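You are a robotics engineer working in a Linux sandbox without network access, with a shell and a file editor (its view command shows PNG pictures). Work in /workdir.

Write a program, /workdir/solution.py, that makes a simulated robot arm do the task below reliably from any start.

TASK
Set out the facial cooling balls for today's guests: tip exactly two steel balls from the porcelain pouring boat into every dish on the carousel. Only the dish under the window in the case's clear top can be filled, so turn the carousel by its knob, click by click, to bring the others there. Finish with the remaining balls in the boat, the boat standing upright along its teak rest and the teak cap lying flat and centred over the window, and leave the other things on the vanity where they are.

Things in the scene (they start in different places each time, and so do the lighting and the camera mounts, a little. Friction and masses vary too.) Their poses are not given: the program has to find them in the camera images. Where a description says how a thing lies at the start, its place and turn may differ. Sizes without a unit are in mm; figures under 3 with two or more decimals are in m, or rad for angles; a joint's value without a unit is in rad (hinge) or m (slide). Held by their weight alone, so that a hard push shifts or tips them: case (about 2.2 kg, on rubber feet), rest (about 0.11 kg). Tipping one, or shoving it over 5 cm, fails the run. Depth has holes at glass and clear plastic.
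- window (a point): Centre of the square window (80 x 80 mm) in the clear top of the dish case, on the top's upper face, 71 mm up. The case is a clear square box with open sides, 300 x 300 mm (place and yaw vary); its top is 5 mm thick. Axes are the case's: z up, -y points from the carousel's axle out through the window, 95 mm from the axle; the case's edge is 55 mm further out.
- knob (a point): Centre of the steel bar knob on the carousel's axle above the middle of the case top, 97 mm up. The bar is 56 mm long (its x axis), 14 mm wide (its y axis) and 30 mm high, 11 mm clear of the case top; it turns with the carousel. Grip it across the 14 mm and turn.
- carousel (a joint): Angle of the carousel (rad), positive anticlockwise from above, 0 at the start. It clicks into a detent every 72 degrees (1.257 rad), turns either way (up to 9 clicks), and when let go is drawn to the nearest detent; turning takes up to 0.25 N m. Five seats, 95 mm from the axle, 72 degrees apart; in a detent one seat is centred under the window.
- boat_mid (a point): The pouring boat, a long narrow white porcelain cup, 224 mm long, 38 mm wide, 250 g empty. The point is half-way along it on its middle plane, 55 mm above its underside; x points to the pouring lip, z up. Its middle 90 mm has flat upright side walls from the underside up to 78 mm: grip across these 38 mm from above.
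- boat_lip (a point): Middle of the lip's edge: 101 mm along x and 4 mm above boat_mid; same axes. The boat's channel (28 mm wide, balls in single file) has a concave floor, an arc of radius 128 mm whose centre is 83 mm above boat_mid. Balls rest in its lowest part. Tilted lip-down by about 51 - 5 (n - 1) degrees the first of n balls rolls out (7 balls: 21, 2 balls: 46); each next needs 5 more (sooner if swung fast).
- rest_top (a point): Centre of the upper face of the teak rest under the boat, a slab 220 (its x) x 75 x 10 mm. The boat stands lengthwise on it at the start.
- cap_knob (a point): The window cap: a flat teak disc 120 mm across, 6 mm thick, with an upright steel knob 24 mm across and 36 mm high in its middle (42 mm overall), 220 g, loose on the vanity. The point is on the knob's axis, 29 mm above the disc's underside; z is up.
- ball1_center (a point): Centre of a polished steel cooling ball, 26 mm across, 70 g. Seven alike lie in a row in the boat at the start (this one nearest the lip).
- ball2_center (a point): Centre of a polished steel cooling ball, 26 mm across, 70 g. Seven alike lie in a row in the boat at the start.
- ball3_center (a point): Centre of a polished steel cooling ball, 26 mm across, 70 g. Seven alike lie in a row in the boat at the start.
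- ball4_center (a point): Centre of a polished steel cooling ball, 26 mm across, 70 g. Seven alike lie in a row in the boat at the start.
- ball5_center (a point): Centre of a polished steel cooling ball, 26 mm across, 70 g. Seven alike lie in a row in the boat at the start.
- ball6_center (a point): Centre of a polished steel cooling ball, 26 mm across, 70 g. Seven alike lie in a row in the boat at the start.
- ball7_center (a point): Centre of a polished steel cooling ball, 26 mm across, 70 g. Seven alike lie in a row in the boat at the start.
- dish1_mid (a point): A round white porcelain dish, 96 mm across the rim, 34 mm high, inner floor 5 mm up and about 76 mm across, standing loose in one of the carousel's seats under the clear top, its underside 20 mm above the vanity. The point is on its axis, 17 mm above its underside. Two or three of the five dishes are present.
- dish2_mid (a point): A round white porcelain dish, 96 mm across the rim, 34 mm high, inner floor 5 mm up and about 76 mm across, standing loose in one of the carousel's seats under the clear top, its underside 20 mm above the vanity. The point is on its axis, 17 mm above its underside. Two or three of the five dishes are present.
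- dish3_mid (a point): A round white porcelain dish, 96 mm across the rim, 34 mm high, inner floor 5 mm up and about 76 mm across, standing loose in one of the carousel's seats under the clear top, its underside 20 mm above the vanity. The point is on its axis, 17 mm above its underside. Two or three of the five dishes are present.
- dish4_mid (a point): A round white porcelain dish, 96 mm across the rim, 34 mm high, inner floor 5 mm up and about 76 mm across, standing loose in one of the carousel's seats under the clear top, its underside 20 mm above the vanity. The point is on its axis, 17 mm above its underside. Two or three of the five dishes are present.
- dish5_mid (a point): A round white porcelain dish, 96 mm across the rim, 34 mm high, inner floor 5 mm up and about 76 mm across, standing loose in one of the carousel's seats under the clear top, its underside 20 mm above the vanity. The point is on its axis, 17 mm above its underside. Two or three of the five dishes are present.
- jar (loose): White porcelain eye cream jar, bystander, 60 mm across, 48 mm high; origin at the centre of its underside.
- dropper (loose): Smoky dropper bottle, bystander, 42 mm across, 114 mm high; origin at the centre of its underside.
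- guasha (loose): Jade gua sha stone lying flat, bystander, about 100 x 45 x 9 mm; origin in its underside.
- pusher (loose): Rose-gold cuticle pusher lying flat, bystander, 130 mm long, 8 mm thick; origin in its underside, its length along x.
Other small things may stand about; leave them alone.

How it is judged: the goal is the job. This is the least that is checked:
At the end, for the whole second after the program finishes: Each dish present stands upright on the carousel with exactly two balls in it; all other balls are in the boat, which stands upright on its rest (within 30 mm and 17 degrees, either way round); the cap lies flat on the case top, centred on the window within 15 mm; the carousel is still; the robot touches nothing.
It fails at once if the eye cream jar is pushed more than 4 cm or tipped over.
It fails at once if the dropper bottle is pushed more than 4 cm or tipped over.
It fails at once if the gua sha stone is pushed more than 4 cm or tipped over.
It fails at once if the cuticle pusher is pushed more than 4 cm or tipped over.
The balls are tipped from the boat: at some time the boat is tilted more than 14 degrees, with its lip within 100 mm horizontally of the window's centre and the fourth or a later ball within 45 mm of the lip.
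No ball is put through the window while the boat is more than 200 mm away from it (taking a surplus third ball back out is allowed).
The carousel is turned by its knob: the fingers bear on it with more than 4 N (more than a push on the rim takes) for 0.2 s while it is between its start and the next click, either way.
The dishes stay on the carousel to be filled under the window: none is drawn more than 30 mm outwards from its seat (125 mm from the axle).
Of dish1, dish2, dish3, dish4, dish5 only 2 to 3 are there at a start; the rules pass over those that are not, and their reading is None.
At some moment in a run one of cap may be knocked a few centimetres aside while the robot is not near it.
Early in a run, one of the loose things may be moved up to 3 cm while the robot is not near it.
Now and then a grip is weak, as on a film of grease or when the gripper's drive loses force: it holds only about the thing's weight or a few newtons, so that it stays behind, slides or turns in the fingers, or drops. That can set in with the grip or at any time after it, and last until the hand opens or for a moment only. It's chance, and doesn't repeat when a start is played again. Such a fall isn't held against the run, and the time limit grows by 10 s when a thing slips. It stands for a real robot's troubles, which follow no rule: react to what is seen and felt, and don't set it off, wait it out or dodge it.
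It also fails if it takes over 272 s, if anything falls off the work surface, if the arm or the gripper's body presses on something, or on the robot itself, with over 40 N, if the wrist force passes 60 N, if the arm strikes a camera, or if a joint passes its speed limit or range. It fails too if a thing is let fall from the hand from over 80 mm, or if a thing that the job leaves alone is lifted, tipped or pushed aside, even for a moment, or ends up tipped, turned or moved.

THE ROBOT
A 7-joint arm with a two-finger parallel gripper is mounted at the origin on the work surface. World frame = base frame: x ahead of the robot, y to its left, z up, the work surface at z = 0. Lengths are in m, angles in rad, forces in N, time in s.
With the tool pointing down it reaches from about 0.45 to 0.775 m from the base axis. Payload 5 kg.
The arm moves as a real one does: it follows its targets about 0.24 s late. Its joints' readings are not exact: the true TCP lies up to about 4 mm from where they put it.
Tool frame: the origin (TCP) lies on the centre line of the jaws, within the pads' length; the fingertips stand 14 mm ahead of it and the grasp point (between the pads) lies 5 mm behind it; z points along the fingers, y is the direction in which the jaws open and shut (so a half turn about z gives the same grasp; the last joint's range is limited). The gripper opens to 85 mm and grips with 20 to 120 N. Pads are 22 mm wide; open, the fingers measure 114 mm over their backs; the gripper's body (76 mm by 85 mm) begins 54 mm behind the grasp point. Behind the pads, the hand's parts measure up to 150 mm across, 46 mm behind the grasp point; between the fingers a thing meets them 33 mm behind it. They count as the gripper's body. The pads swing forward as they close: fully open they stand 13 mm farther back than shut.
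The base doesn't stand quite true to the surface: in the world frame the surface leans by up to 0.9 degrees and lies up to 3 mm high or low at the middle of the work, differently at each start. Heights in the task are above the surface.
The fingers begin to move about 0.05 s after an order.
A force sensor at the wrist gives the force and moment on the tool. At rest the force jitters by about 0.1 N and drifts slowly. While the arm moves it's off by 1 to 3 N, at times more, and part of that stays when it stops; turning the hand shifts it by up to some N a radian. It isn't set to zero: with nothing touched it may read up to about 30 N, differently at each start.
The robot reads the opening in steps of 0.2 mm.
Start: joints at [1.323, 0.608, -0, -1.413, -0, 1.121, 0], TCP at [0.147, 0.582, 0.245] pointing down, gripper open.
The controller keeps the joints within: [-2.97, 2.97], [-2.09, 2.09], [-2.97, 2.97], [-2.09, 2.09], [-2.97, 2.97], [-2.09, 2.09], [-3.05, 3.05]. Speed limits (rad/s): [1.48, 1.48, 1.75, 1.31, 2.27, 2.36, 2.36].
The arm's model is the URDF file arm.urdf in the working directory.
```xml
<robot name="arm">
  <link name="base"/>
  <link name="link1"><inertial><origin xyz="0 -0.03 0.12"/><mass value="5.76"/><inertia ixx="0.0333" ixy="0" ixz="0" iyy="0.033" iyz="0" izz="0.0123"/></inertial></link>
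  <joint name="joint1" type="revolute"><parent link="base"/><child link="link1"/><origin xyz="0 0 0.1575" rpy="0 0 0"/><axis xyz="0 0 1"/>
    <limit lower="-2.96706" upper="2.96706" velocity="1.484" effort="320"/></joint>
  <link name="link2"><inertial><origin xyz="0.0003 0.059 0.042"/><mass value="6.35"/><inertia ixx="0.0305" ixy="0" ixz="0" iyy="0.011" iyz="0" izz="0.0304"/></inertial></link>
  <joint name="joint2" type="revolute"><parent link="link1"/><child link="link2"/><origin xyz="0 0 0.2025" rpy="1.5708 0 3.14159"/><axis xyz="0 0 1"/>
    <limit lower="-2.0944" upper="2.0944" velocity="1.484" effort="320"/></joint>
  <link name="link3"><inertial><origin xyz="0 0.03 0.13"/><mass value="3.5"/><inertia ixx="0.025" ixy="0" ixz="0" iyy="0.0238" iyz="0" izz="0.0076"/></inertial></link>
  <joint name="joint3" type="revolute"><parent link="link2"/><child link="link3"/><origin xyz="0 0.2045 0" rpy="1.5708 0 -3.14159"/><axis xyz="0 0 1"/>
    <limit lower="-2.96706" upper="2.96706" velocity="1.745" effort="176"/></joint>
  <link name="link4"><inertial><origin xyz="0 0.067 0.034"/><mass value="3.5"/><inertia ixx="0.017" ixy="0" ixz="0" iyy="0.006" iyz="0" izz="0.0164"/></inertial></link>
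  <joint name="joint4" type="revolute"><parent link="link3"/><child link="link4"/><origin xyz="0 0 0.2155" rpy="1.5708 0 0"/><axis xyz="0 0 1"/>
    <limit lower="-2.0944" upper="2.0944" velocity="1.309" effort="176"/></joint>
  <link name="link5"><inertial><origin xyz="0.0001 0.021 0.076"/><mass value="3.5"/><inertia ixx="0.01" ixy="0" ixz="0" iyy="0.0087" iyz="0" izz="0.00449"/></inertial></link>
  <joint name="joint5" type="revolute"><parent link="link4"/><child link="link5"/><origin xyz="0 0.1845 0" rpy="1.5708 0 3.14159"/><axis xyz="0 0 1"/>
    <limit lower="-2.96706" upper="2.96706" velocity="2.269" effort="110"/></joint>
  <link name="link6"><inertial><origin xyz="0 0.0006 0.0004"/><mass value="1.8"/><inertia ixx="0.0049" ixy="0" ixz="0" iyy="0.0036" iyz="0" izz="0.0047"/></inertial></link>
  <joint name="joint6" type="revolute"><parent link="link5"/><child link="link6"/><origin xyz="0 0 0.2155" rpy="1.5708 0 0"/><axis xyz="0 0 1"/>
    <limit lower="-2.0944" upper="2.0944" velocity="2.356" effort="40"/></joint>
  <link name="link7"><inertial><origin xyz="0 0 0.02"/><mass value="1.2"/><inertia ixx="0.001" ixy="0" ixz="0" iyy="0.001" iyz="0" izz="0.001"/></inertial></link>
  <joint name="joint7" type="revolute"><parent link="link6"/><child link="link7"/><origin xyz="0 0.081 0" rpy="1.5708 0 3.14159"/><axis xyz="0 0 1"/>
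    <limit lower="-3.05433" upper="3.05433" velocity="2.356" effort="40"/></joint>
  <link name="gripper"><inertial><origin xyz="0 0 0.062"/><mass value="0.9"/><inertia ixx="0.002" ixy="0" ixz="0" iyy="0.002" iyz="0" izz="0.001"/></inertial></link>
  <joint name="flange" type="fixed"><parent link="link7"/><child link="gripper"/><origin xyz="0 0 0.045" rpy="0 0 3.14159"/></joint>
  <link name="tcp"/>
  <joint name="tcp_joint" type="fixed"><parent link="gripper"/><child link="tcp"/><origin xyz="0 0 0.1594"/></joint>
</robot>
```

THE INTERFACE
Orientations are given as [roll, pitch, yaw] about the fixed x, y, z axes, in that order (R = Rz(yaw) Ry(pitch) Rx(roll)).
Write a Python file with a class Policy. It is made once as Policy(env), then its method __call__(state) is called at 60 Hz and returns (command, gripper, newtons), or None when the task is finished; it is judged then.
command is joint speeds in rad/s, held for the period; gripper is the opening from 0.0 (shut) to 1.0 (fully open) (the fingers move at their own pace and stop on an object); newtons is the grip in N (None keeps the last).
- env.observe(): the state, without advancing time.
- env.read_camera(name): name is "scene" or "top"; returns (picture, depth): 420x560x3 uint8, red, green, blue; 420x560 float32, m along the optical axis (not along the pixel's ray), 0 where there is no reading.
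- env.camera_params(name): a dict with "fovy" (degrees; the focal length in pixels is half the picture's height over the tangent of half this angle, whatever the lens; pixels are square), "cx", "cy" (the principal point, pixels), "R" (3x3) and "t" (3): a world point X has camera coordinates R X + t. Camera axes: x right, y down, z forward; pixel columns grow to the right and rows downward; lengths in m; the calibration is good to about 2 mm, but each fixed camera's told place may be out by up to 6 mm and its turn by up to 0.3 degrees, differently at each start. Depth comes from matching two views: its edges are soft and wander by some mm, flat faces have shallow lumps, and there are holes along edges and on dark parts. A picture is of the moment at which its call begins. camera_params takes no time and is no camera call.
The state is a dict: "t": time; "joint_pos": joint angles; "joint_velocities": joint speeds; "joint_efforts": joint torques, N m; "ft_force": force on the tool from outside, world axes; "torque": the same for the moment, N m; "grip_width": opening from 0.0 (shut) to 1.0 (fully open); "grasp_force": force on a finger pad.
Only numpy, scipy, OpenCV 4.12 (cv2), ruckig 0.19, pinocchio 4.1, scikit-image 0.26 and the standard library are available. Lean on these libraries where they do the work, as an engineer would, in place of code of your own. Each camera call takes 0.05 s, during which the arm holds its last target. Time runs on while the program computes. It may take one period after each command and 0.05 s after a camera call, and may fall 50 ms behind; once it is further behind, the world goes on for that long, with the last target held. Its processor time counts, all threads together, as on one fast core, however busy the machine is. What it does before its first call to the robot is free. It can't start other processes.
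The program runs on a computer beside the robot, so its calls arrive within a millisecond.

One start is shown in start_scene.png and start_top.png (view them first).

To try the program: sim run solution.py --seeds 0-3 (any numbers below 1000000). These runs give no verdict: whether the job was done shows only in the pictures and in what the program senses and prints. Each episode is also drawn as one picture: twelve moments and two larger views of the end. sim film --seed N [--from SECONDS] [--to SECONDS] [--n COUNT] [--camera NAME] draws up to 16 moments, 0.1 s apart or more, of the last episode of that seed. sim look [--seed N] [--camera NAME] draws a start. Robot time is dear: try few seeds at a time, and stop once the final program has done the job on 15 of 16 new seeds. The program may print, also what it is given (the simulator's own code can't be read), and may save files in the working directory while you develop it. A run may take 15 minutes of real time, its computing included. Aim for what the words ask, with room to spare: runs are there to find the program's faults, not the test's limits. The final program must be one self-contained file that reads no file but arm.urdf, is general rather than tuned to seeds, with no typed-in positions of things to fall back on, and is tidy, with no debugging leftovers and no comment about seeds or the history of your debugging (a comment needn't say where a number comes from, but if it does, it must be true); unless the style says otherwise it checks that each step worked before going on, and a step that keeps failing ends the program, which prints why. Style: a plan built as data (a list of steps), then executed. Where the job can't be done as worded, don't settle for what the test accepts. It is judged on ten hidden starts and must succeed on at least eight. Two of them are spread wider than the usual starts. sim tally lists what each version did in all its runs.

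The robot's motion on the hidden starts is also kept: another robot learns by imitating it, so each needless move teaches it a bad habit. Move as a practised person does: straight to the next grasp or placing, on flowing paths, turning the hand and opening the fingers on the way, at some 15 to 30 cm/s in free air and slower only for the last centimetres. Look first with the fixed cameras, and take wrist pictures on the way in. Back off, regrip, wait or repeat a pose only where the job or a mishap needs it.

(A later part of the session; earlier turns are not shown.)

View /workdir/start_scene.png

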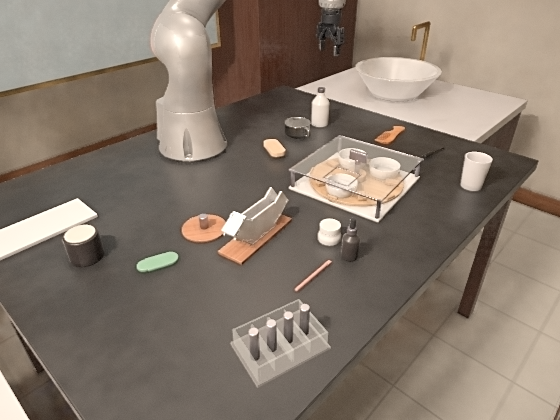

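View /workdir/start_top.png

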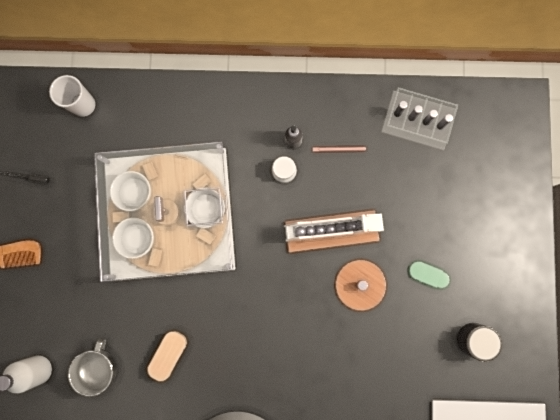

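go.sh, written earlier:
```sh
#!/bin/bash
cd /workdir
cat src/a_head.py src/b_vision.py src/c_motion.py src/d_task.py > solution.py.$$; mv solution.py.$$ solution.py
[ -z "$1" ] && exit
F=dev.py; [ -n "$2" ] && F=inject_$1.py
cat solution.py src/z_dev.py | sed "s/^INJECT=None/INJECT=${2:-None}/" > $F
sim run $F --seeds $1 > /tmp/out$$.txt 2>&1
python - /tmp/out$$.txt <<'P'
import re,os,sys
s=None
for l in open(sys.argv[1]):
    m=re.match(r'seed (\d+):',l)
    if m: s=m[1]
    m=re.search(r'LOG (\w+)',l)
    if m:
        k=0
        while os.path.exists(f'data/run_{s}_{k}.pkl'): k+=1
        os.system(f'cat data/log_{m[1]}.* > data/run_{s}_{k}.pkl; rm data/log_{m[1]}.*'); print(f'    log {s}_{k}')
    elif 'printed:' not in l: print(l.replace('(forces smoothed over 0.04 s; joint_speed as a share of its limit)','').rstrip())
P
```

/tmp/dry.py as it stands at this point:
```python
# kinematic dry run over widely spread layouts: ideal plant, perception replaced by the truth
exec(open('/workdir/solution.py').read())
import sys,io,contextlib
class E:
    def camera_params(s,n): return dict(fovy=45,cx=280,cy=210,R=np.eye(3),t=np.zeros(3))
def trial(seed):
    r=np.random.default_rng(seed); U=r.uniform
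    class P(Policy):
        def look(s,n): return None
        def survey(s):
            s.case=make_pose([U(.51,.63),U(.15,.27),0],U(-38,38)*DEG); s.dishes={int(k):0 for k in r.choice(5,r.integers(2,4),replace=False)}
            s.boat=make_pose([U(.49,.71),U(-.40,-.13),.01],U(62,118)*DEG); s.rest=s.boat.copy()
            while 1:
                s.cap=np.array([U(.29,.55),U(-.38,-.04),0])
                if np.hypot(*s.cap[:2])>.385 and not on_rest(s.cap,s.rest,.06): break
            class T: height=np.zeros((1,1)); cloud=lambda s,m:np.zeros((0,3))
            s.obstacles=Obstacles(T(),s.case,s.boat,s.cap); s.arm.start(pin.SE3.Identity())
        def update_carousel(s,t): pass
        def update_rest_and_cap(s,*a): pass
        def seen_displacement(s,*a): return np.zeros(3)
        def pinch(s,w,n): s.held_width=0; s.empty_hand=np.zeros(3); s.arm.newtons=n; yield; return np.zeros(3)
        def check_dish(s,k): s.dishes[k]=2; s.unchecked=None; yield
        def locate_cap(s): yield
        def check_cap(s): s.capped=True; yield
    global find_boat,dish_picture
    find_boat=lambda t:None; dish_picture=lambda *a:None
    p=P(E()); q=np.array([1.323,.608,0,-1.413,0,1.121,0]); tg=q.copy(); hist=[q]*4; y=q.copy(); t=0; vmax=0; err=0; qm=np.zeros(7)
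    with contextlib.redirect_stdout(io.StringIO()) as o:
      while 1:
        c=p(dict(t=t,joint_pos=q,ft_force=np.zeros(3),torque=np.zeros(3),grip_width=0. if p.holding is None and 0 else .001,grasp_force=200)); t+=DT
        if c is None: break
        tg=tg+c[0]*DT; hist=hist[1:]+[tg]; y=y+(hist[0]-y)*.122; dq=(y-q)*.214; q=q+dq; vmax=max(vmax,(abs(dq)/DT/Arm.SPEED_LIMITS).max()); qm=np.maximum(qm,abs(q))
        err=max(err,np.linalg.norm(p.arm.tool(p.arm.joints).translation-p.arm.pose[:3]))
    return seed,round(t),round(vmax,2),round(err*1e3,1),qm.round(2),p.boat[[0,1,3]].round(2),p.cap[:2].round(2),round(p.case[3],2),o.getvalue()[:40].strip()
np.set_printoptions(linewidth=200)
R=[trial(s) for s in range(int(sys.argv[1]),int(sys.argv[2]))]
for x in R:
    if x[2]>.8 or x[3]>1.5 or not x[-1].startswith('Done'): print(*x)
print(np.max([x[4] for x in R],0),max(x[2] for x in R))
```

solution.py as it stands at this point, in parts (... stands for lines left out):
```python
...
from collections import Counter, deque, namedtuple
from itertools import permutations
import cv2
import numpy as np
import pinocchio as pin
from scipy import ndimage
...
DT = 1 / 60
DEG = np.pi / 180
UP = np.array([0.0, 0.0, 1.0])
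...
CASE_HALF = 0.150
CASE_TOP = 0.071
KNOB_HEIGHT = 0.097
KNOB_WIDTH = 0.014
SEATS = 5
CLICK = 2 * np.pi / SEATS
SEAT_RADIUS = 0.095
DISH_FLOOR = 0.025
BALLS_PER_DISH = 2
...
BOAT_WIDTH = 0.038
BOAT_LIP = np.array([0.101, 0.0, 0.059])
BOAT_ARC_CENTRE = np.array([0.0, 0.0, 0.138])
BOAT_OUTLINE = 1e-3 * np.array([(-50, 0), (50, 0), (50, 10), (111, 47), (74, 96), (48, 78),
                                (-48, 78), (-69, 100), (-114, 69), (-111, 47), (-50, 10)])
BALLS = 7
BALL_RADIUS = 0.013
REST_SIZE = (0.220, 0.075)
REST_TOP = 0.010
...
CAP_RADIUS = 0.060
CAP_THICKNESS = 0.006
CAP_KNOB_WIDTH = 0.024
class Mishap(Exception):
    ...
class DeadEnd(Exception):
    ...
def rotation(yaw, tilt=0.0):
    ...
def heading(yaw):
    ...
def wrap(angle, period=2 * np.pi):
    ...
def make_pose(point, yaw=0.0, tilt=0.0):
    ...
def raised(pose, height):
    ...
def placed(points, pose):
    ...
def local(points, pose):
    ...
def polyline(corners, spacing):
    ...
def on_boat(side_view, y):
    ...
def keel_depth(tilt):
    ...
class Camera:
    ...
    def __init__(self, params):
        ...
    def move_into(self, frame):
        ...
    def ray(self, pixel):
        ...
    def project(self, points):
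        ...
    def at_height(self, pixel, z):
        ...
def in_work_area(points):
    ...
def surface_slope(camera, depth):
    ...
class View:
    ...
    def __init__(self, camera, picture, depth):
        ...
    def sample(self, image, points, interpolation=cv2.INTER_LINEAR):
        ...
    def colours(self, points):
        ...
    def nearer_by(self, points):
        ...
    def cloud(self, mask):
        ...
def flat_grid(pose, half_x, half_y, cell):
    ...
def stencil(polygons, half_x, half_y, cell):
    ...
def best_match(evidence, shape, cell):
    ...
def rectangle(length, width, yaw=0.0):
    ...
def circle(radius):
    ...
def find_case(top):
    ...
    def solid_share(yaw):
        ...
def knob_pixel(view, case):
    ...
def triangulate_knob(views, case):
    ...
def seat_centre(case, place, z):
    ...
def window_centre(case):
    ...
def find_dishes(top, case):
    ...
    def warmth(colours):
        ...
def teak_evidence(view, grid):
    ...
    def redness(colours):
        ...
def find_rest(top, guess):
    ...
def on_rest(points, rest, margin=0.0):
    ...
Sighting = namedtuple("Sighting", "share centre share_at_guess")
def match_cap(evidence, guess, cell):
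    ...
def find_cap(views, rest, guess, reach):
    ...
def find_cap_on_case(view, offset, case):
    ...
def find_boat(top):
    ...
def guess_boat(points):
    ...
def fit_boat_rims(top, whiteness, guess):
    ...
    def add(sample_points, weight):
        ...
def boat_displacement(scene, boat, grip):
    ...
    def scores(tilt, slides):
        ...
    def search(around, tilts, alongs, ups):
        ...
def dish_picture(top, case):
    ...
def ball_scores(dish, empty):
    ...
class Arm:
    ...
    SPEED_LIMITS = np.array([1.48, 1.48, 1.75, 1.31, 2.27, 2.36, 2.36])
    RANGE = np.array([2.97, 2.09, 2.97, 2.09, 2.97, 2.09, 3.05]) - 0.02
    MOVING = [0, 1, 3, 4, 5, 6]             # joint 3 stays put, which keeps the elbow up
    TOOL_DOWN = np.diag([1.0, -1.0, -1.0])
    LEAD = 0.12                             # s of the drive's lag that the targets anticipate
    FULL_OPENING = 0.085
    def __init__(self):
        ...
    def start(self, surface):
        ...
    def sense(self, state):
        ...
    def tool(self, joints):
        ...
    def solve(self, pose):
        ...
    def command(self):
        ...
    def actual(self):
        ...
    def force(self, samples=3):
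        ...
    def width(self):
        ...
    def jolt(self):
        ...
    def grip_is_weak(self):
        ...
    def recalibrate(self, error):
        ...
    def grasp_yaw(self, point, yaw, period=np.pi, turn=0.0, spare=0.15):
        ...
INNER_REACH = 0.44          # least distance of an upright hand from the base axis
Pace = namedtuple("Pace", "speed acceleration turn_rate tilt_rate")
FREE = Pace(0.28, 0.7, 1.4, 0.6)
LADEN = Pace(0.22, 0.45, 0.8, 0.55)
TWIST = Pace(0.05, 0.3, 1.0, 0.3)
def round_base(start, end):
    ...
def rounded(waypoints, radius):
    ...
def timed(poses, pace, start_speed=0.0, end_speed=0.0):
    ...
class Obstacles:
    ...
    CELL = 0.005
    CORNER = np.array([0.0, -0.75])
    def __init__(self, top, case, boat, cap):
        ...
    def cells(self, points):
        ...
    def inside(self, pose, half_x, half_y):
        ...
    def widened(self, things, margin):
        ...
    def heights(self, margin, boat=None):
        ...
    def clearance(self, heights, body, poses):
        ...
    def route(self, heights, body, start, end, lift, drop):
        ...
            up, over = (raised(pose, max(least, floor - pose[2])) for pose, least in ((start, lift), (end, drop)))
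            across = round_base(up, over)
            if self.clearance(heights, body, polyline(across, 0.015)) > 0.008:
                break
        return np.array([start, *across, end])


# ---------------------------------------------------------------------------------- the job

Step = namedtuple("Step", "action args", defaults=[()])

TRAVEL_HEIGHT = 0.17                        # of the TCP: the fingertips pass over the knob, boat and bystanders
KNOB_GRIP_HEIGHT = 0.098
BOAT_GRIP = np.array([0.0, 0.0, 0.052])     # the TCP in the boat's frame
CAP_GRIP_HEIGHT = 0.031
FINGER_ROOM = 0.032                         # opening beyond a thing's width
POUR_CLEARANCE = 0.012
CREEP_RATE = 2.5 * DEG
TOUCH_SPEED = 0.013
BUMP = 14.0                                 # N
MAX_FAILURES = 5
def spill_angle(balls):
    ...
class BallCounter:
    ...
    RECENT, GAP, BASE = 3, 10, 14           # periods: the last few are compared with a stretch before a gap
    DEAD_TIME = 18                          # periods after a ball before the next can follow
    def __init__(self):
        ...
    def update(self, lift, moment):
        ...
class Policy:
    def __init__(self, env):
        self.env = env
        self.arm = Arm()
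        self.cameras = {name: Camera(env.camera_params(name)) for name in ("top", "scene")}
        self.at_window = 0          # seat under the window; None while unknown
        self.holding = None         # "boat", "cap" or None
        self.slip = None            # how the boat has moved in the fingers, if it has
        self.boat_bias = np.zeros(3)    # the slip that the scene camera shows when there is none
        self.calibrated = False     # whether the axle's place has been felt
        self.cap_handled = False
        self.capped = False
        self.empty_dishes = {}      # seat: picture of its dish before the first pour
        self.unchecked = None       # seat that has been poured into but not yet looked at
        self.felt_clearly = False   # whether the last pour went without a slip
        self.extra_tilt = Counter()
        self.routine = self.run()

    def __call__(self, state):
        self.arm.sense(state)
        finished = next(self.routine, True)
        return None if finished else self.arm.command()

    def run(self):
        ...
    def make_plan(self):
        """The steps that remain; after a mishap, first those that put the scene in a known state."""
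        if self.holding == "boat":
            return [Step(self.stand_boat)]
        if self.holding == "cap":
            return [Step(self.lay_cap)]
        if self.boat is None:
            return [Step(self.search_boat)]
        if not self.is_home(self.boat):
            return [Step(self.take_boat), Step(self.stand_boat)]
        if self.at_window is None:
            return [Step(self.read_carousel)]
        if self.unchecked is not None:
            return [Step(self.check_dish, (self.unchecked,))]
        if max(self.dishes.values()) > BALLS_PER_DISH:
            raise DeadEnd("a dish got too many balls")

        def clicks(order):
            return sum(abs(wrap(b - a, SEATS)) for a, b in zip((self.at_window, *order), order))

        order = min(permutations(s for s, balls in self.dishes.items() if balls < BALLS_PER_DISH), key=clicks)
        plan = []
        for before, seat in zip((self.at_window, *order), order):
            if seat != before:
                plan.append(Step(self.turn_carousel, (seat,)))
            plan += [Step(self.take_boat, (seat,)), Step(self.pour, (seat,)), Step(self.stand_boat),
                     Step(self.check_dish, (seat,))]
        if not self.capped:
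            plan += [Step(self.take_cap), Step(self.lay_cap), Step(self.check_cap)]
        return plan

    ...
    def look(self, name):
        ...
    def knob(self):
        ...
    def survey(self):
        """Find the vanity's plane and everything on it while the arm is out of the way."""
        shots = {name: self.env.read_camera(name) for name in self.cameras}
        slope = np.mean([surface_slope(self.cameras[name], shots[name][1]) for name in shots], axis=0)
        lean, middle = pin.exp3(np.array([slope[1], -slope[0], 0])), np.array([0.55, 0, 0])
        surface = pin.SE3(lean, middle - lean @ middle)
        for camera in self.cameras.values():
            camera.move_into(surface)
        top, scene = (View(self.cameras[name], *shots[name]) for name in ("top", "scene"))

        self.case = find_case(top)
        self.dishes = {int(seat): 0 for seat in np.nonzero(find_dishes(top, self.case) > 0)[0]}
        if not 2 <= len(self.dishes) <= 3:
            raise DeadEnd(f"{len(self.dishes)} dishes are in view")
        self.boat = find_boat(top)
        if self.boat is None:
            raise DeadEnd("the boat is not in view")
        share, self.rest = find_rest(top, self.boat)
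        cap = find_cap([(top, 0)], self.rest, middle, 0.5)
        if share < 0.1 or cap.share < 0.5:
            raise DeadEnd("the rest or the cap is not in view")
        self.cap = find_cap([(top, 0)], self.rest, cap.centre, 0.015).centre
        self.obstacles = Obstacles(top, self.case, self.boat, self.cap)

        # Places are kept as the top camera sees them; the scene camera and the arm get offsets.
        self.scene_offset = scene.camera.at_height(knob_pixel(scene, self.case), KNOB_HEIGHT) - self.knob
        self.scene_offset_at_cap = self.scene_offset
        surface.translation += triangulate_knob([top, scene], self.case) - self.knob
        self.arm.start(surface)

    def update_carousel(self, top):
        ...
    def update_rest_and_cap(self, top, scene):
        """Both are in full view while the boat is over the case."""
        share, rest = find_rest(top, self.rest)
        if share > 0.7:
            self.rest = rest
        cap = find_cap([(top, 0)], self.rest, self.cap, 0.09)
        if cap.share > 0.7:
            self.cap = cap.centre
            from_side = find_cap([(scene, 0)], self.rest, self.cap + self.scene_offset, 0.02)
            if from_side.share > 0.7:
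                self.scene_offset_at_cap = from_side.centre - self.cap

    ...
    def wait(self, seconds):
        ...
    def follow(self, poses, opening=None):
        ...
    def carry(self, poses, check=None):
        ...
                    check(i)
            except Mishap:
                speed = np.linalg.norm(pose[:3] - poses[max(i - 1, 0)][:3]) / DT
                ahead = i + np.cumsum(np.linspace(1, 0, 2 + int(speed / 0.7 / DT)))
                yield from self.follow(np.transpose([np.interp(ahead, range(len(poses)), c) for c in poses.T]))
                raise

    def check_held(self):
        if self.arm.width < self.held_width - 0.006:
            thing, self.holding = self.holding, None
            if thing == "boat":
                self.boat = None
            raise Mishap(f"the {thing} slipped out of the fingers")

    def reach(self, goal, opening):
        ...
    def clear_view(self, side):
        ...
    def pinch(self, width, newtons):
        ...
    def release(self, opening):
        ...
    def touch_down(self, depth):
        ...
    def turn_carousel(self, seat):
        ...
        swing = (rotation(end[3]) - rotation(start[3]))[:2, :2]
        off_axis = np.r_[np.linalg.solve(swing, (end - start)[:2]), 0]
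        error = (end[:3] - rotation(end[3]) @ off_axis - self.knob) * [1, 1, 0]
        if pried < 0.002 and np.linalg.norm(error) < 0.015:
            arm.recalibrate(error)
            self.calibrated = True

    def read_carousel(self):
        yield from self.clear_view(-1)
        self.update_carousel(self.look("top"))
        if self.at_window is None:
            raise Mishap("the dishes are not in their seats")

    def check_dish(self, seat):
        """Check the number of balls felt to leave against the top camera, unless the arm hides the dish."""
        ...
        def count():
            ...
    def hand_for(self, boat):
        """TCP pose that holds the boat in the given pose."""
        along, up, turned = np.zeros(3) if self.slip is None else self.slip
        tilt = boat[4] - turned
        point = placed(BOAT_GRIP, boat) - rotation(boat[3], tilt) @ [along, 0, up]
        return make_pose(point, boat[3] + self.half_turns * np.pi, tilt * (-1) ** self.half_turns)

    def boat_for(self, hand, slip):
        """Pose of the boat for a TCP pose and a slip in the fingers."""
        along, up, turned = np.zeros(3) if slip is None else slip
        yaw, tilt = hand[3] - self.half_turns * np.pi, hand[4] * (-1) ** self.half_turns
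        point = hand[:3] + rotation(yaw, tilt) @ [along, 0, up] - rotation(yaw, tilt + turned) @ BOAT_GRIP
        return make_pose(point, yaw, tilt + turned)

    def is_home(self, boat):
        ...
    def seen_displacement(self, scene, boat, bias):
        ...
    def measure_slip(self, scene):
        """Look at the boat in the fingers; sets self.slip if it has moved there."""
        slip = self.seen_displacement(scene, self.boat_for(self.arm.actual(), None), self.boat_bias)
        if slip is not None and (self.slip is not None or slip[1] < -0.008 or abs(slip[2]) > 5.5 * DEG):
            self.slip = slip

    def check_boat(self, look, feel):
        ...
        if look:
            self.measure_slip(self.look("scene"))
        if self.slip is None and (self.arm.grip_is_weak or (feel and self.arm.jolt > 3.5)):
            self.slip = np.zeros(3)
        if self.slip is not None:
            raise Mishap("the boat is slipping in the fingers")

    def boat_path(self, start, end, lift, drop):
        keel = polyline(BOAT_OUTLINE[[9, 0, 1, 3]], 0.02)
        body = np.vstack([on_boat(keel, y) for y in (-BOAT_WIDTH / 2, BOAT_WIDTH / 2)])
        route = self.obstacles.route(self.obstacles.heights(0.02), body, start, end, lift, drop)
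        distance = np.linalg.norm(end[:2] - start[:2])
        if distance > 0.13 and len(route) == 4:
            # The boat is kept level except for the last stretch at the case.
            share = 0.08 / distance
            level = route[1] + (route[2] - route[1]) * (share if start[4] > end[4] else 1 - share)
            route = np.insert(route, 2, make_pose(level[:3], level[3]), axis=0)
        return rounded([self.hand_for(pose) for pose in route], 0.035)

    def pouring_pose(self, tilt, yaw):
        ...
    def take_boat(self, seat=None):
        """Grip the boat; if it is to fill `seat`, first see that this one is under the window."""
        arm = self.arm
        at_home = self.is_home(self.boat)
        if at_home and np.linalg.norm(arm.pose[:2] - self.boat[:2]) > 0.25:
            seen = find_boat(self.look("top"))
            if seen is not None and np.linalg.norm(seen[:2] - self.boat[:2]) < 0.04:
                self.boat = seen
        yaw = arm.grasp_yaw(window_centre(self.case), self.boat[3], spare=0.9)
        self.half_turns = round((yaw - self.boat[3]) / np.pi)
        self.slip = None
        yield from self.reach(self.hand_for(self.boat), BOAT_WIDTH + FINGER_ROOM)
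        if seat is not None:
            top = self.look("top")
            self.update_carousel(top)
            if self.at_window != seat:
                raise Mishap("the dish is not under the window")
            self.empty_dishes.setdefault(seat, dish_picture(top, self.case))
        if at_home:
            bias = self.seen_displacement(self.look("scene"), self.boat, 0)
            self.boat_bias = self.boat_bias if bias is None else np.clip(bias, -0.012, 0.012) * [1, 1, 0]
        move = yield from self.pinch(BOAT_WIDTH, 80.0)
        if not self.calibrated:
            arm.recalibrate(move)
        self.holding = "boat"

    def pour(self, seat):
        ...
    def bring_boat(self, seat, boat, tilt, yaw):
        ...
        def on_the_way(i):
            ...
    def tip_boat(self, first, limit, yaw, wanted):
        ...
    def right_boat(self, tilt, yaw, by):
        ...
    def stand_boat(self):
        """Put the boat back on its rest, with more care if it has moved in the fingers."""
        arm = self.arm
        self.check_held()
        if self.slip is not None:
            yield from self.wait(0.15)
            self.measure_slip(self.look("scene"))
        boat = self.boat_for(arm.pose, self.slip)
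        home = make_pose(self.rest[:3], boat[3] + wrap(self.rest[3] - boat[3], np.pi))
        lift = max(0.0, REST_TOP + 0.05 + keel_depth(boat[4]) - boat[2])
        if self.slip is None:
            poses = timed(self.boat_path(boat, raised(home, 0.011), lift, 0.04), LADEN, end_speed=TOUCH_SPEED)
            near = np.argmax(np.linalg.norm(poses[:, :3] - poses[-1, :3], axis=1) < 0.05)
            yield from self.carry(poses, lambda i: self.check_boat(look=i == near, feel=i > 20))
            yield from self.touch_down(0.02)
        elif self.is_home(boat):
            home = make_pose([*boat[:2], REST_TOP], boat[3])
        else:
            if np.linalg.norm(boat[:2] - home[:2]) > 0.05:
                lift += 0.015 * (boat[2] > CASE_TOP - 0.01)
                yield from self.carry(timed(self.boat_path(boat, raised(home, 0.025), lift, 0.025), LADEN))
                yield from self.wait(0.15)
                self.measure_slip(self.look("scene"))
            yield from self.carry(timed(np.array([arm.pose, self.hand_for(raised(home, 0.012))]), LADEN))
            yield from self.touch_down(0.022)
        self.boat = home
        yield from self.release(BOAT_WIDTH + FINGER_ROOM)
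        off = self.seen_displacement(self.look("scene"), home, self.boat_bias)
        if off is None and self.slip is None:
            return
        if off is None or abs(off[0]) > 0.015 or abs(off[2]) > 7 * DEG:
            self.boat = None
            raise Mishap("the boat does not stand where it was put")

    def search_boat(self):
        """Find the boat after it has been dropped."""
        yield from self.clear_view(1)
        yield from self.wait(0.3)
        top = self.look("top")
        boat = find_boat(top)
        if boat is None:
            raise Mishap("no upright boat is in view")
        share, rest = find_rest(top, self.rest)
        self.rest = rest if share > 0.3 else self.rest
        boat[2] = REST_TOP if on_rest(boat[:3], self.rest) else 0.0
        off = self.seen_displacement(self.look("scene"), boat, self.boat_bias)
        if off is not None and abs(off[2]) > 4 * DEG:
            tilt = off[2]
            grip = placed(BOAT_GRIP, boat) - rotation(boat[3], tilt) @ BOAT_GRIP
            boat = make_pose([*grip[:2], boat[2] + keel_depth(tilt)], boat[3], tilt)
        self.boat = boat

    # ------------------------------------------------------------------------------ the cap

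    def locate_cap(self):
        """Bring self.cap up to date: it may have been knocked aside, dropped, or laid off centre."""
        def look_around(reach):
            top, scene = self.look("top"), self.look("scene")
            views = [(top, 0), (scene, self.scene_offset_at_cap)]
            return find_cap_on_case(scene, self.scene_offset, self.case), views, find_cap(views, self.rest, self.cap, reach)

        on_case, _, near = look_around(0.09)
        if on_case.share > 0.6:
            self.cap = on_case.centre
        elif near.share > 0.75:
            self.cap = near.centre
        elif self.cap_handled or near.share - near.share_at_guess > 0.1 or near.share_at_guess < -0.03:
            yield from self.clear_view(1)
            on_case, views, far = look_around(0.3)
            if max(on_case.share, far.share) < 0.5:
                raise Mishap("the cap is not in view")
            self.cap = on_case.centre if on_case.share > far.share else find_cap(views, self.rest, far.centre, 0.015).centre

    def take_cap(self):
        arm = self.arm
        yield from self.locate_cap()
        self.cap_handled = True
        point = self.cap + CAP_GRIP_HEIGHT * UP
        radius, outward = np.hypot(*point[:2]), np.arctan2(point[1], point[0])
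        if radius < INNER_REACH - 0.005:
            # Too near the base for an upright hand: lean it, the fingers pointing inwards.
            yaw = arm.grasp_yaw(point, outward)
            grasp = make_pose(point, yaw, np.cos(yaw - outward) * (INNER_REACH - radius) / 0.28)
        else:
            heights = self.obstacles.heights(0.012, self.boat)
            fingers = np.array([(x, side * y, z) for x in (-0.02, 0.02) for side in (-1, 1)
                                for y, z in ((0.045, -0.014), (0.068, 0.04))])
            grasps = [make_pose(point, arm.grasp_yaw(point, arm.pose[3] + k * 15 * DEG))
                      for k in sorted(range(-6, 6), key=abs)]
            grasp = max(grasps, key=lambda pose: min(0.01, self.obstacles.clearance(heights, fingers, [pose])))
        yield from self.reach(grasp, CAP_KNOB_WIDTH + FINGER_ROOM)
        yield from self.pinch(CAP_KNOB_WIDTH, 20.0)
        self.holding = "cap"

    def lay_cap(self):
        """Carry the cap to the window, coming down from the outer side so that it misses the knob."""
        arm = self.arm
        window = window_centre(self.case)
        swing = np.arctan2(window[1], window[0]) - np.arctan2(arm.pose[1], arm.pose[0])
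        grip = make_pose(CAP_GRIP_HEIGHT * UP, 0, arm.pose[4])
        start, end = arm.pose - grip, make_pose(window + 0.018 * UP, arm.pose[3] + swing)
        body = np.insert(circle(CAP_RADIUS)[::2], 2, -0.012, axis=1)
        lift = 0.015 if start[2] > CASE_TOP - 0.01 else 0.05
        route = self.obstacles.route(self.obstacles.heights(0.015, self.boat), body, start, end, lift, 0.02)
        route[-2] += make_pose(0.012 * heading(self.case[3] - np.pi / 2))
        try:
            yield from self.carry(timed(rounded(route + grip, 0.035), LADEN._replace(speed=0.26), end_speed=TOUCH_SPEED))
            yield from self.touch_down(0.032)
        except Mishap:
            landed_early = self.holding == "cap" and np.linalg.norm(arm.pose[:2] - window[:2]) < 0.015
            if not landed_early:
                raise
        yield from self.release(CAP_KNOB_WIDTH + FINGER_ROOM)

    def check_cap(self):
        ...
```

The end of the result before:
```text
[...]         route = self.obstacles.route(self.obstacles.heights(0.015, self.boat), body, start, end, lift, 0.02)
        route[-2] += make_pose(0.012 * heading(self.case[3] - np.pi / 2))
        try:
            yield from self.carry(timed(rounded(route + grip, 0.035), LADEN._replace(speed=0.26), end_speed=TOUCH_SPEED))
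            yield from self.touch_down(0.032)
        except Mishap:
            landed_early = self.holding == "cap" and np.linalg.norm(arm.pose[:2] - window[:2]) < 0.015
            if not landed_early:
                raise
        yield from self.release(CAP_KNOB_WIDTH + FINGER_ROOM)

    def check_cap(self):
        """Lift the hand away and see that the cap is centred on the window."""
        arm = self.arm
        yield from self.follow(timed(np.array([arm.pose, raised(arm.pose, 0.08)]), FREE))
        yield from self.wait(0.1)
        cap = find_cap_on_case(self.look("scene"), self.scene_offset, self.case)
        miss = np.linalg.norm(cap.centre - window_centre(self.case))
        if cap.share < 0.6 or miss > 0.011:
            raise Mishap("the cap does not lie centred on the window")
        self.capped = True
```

```bash
cd /workdir; cat > /tmp/t18.py <<'E'
exec(open('/tmp/v.py').read())
for n in sys.argv[1:]:
    T,V=views(n); print(n,end=' '); first=True; D=[]
    for i,(name,t,st,v,ex) in enumerate(V[2:],2):
        if 'locate_cap' in st and name=='top' and first:
            first=False; c=find_cap([(v,0),(V[i+1][3],ex['scene_offset_at_cap'])],ex['rest'],ex['cap'],.09); print('cap %.2f %.2f'%(c.share,c.share_at_guess),(c.centre-ex['cap'])[:2]*1e3,end=' ')
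        if name=='top' and 'pour' in st: lastp=find_cap([(v,0)],ex['rest'],ex['cap'],.09).share, find_rest(v,ex['rest'])[0]
        if name=='top' and 'check_dish' in st and dish_picture(v,ex['case']) is None: print('HIDDEN',end=' ')
        if name=='scene' and ex['holding']=='boat' and 'slip' not in ex and 'boat_bias' in ex:
            h=ex['hand'].copy(); k=int(ex['half_turns']); h=make_pose(h[:3]+ex['scene_offset'],h[3]-k*np.pi,h[4]*(-1)**k)
            m,d=boat_displacement(v,make_pose(placed(-BOAT_GRIP,h),*h[3:]),BOAT_GRIP); D.append([m*100,*((d-ex['boat_bias'])*[1e3,1e3,1/DEG])])
    print('pour look %.2f %.2f'%lastp,*((np.min(D,0),np.max(D,0)) if D else ()))
E
python /tmp/t18.py 10_0 11_0 13_0 14_0 15_0 16_0 17_0 12_1 13_1 17_1 0_0 1_0 2_0 18_0
```

```text
10_0 cap 0.82 0.79 [3.3 3.7] pour look 0.91 1.00
11_0 cap 0.54 0.49 [-0.2  6. ] pour look 0.92 0.99
13_0 cap 0.56 -0.00 [ 10.3 -41.8] pour look 0.92 0.99
14_0 cap 0.88 0.86 [ 0.4 -2.4] pour look 0.93 0.97
15_0 cap 0.91 0.90 [1.2 0.5] pour look 0.93 0.95
16_0 cap 0.70 0.65 [-11.5   2.1] pour look 0.93 0.99
17_0 cap 0.59 0.58 [-0.2  3.4] pour look 0.86 0.98
12_1 cap 0.79 0.77 [-4.  -2.5] pour look 0.93 1.00 [66.9 -9.  -2.  -1. ] [78.4  1.  15.   2. ]
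13_1 cap 0.48 0.46 [-4.9  1. ] pour look 0.92 1.00 [64.7 -5.  -3.  -1. ] [79.2  0.   2.   2. ]
17_1 cap 0.87 0.86 [ 1.6 -0.3] pour look 0.87 0.98 [62. -2. -1. -1.] [79.1  3.   5.   2. ]
0_0 cap 0.85 0.85 [-1.1 -1.4] pour look 0.94 0.86 [70.1 -7.  -6.   0. ] [79.5  8.   2.   7. ]
1_0 cap 0.53 0.52 [-0.4  1.7] pour look 0.93 1.00 [66.6 -5.  -3.   1. ] [77.6  3.  -2.   2. ]
2_0 cap 0.17 0.14 [-1.7  6.1] pour look 0.90 1.00 [70.6 -4.  -2.  -1. ] [81.9  0.   3.   1. ]
18_0 cap 0.59 0.58 [ 1.4 -2.4] pour look 0.91 0.98 [70.3 -2.  -4.  -1. ] [78.7  4.   1.   2. ]
```

```bash
cd /workdir; python - <<'E'
exec(open('/tmp/ed.py').read())
d=Ed('d_task.py')
d.between("        self.at_window = 0 ","        self.routine",'''        self.at_window = 0              # seat under the window; None while unknown
        self.calibrated = False         # whether the axle's place has been felt
        self.empty_dishes = {}          # seat: picture of its dish before the first pour
        self.extra_tilt = Counter()     # seat: tilt to add because a pour fell short
        self.unchecked = None           # seat that has been poured into but not yet looked at
        self.felt_clearly = False       # whether the last pour went without a slip
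        self.holding = None             # "boat", "cap" or None
        self.slip = None                # [along, up, tilt] of the boat in the fingers, if it has moved there
        self.boat_bias = np.zeros(3)    # the slip that the scene camera shows when there is none
        self.boat_astray = False        # whether the boat has been dropped off its rest
        self.cap_handled = False
        self.capped = False
''')
d.rep("        if not self.is_home(self.boat):\n            return [Step","        if self.boat_astray:\n            return [Step")
d.rep("        at_home = self.is_home(self.boat)\n        if at_home and","        if not self.boat_astray and")
d.rep("        if at_home:\n","        if not self.boat_astray:\n")
d.rep("        self.boat = home\n","        self.boat, self.boat_astray = home, False\n")
d.rep("boat[3], tilt)\n        self.boat = boat\n","boat[3], tilt)\n        self.boat, self.boat_astray = boat, not self.is_home(boat) or boat[2] < REST_TOP\n")
d.rep("slip[1] < -0.008 or abs(slip[2]) > 5.5 * DEG","slip[1] < -0.009 or abs(slip[2]) > 6.5 * DEG")
d.rep("abs(off[0]) > 0.015","abs(off[0]) > 0.018")
d.rep("        if off is None and self.slip is None:\n            return\n        if off is None or abs(off[0]) > 0.018 or abs(off[2]) > 7 * DEG:\n","        misplaced = self.slip is not None if off is None else abs(off[0]) > 0.018 or abs(off[2]) > 7 * DEG\n        if misplaced:\n")
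d.between("    def locate_cap","    def take_cap",'''    def sight_cap(self, reach, enough):
        """Update self.cap if enough of it is in view, or confirm that it has not moved; False if neither."""
        top, scene = self.look("top"), self.look("scene")
        on_case = find_cap_on_case(scene, self.scene_offset, self.case)
        views = [(top, 0), (scene, self.scene_offset_at_cap)]
        seen = find_cap(views, self.rest, self.cap, reach)
        if not self.cap_handled and seen.share_at_guess > max(0.1, seen.share - 0.08):
            return True
        if on_case.share > 0.6:
            self.cap = on_case.centre
        elif seen.share > enough:
            self.cap = find_cap(views, self.rest, seen.centre, 0.015).centre
        return on_case.share > 0.6 or seen.share > enough

    def locate_cap(self):
        """The cap may have been knocked aside, dropped or laid off centre; move out of the way only if need be."""
        arm = self.arm
        if self.sight_cap(0.09, 0.75):
            return
        if arm.pose[2] < TRAVEL_HEIGHT - 0.02:
            yield from self.follow(timed(np.array([arm.pose, raised(arm.pose, TRAVEL_HEIGHT - arm.pose[2])]), FREE))
            if self.sight_cap(0.09, 0.7):
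                return
        yield from self.clear_view(1)
        if not self.sight_cap(0.4, 0.5):
            raise Mishap("the cap is not in view")

''')
d.rep('''        try:
            yield from self.carry(timed(rounded(route + grip, 0.035), LADEN._replace(speed=0.26), end_speed=TOUCH_SPEED))
''','''        poses = timed(rounded(route + grip, 0.035), LADEN._replace(speed=0.26), end_speed=TOUCH_SPEED)
        try:
            yield from self.carry(poses)
''')
d.rep("    def take_cap(self):\n",'    def take_cap(self):\n        """Grip the cap\'s knob, turning the hand no more than its neighbours require."""\n')
d.rep("    def read_carousel(self):\n",'    def read_carousel(self):\n        """See where the carousel has come to rest after a failed turn."""\n')
d.rep("    def check_held(self):\n",'    def check_held(self):\n        """Raise a Mishap if the fingers have closed on nothing."""\n')
d.rep("    def boat_path(self, start, end, lift, drop):\n",'    def boat_path(self, start, end, lift, drop):\n        """TCP poses that take the boat from one pose to another."""\n')
d.rep("# ---------------------------------------------------------------------------------- the job","# ---------------------------------------------------------------------------------- the job")
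E
./go.sh; awk 'length>120{print FILENAME": "FNR": "length}' solution.py; sed -i 's/def locate_cap(s): yield/def locate_cap(s): yield/' /tmp/dry.py; python /tmp/dry.py 0 4; time ./go.sh 100-107
```

```text
0 48 0.81 0.0 [1.32 1.14 0.   2.02 0.58 1.25 2.12] [ 0.69 -0.24  1.8 ] [ 0.43 -0.06] -0.61 Done after 48.2 s.
[1.32 1.16 0.   2.02 0.99 1.5  2.34] 0.81
seed 100: ran (73.21 s, 0.06 s of it while the program computed)
  peaks : {'wrist_N': 22.47, 'joint_speed': 0.45}
    log 100_0
    6.2 s, pour: the boat is slipping in the fingers.
    Done after 71.9 s.
seed 101: ran (67.41 s, 0.06 s of it while the program computed)
  peaks : {'wrist_N': 25.51, 'joint_speed': 0.53}
    log 101_0
    Done after 66.1 s.
seed 102: ran (50.01 s, 0.06 s of it while the program computed)
  peaks : {'wrist_N': 14.84, 'joint_speed': 0.65}
    log 102_0
    Done after 48.7 s.
seed 103: ran (51.05 s)
  peaks : {'wrist_N': 18.45, 'joint_speed': 0.74}
    log 103_0
    10.7 s, pour: the boat is slipping in the fingers.
    Done after 49.7 s.
seed 104: ran (74.55 s)
  peaks : {'wrist_N': 19.87, 'joint_speed': 0.65}
    log 104_0
    65.3 s, lay_cap: the cap slipped out of the fingers.
    Done after 73.2 s.
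seed 105: ran (65.78 s, 0.08 s of it while the program computed)
  peaks : {'wrist_N': 30.21, 'joint_speed': 0.52}
    log 105_0
    Done after 64.4 s.
seed 106: ran (41.84 s, 0.06 s of it while the program computed)
  peaks : {'wrist_N': 17.97, 'joint_speed': 0.71}
    log 106_0
    Done after 40.5 s.
seed 107: ran (68.1 s)
  peaks : {'wrist_N': 19.16, 'joint_speed': 0.77}
    log 107_0
    6.2 s, pour: the boat is slipping in the fingers.
    Done after 66.8 s.
seed 100 drawn, picture: /workdir/pics/film_52_100.png
seed 101 drawn, picture: /workdir/pics/film_52_101.png
seed 102 drawn, picture: /workdir/pics/film_52_102.png
seed 103 drawn, picture: /workdir/pics/film_52_103.png
seed 104 drawn, picture: /workdir/pics/film_52_104.png
seed 105 drawn, picture: /workdir/pics/film_52_105.png
seed 106 drawn, picture: /workdir/pics/film_52_106.png
seed 107 drawn, picture: /workdir/pics/film_52_107.png
8 run

real	5m12.071s
user	0m0.108s
sys	0m0.306s
```

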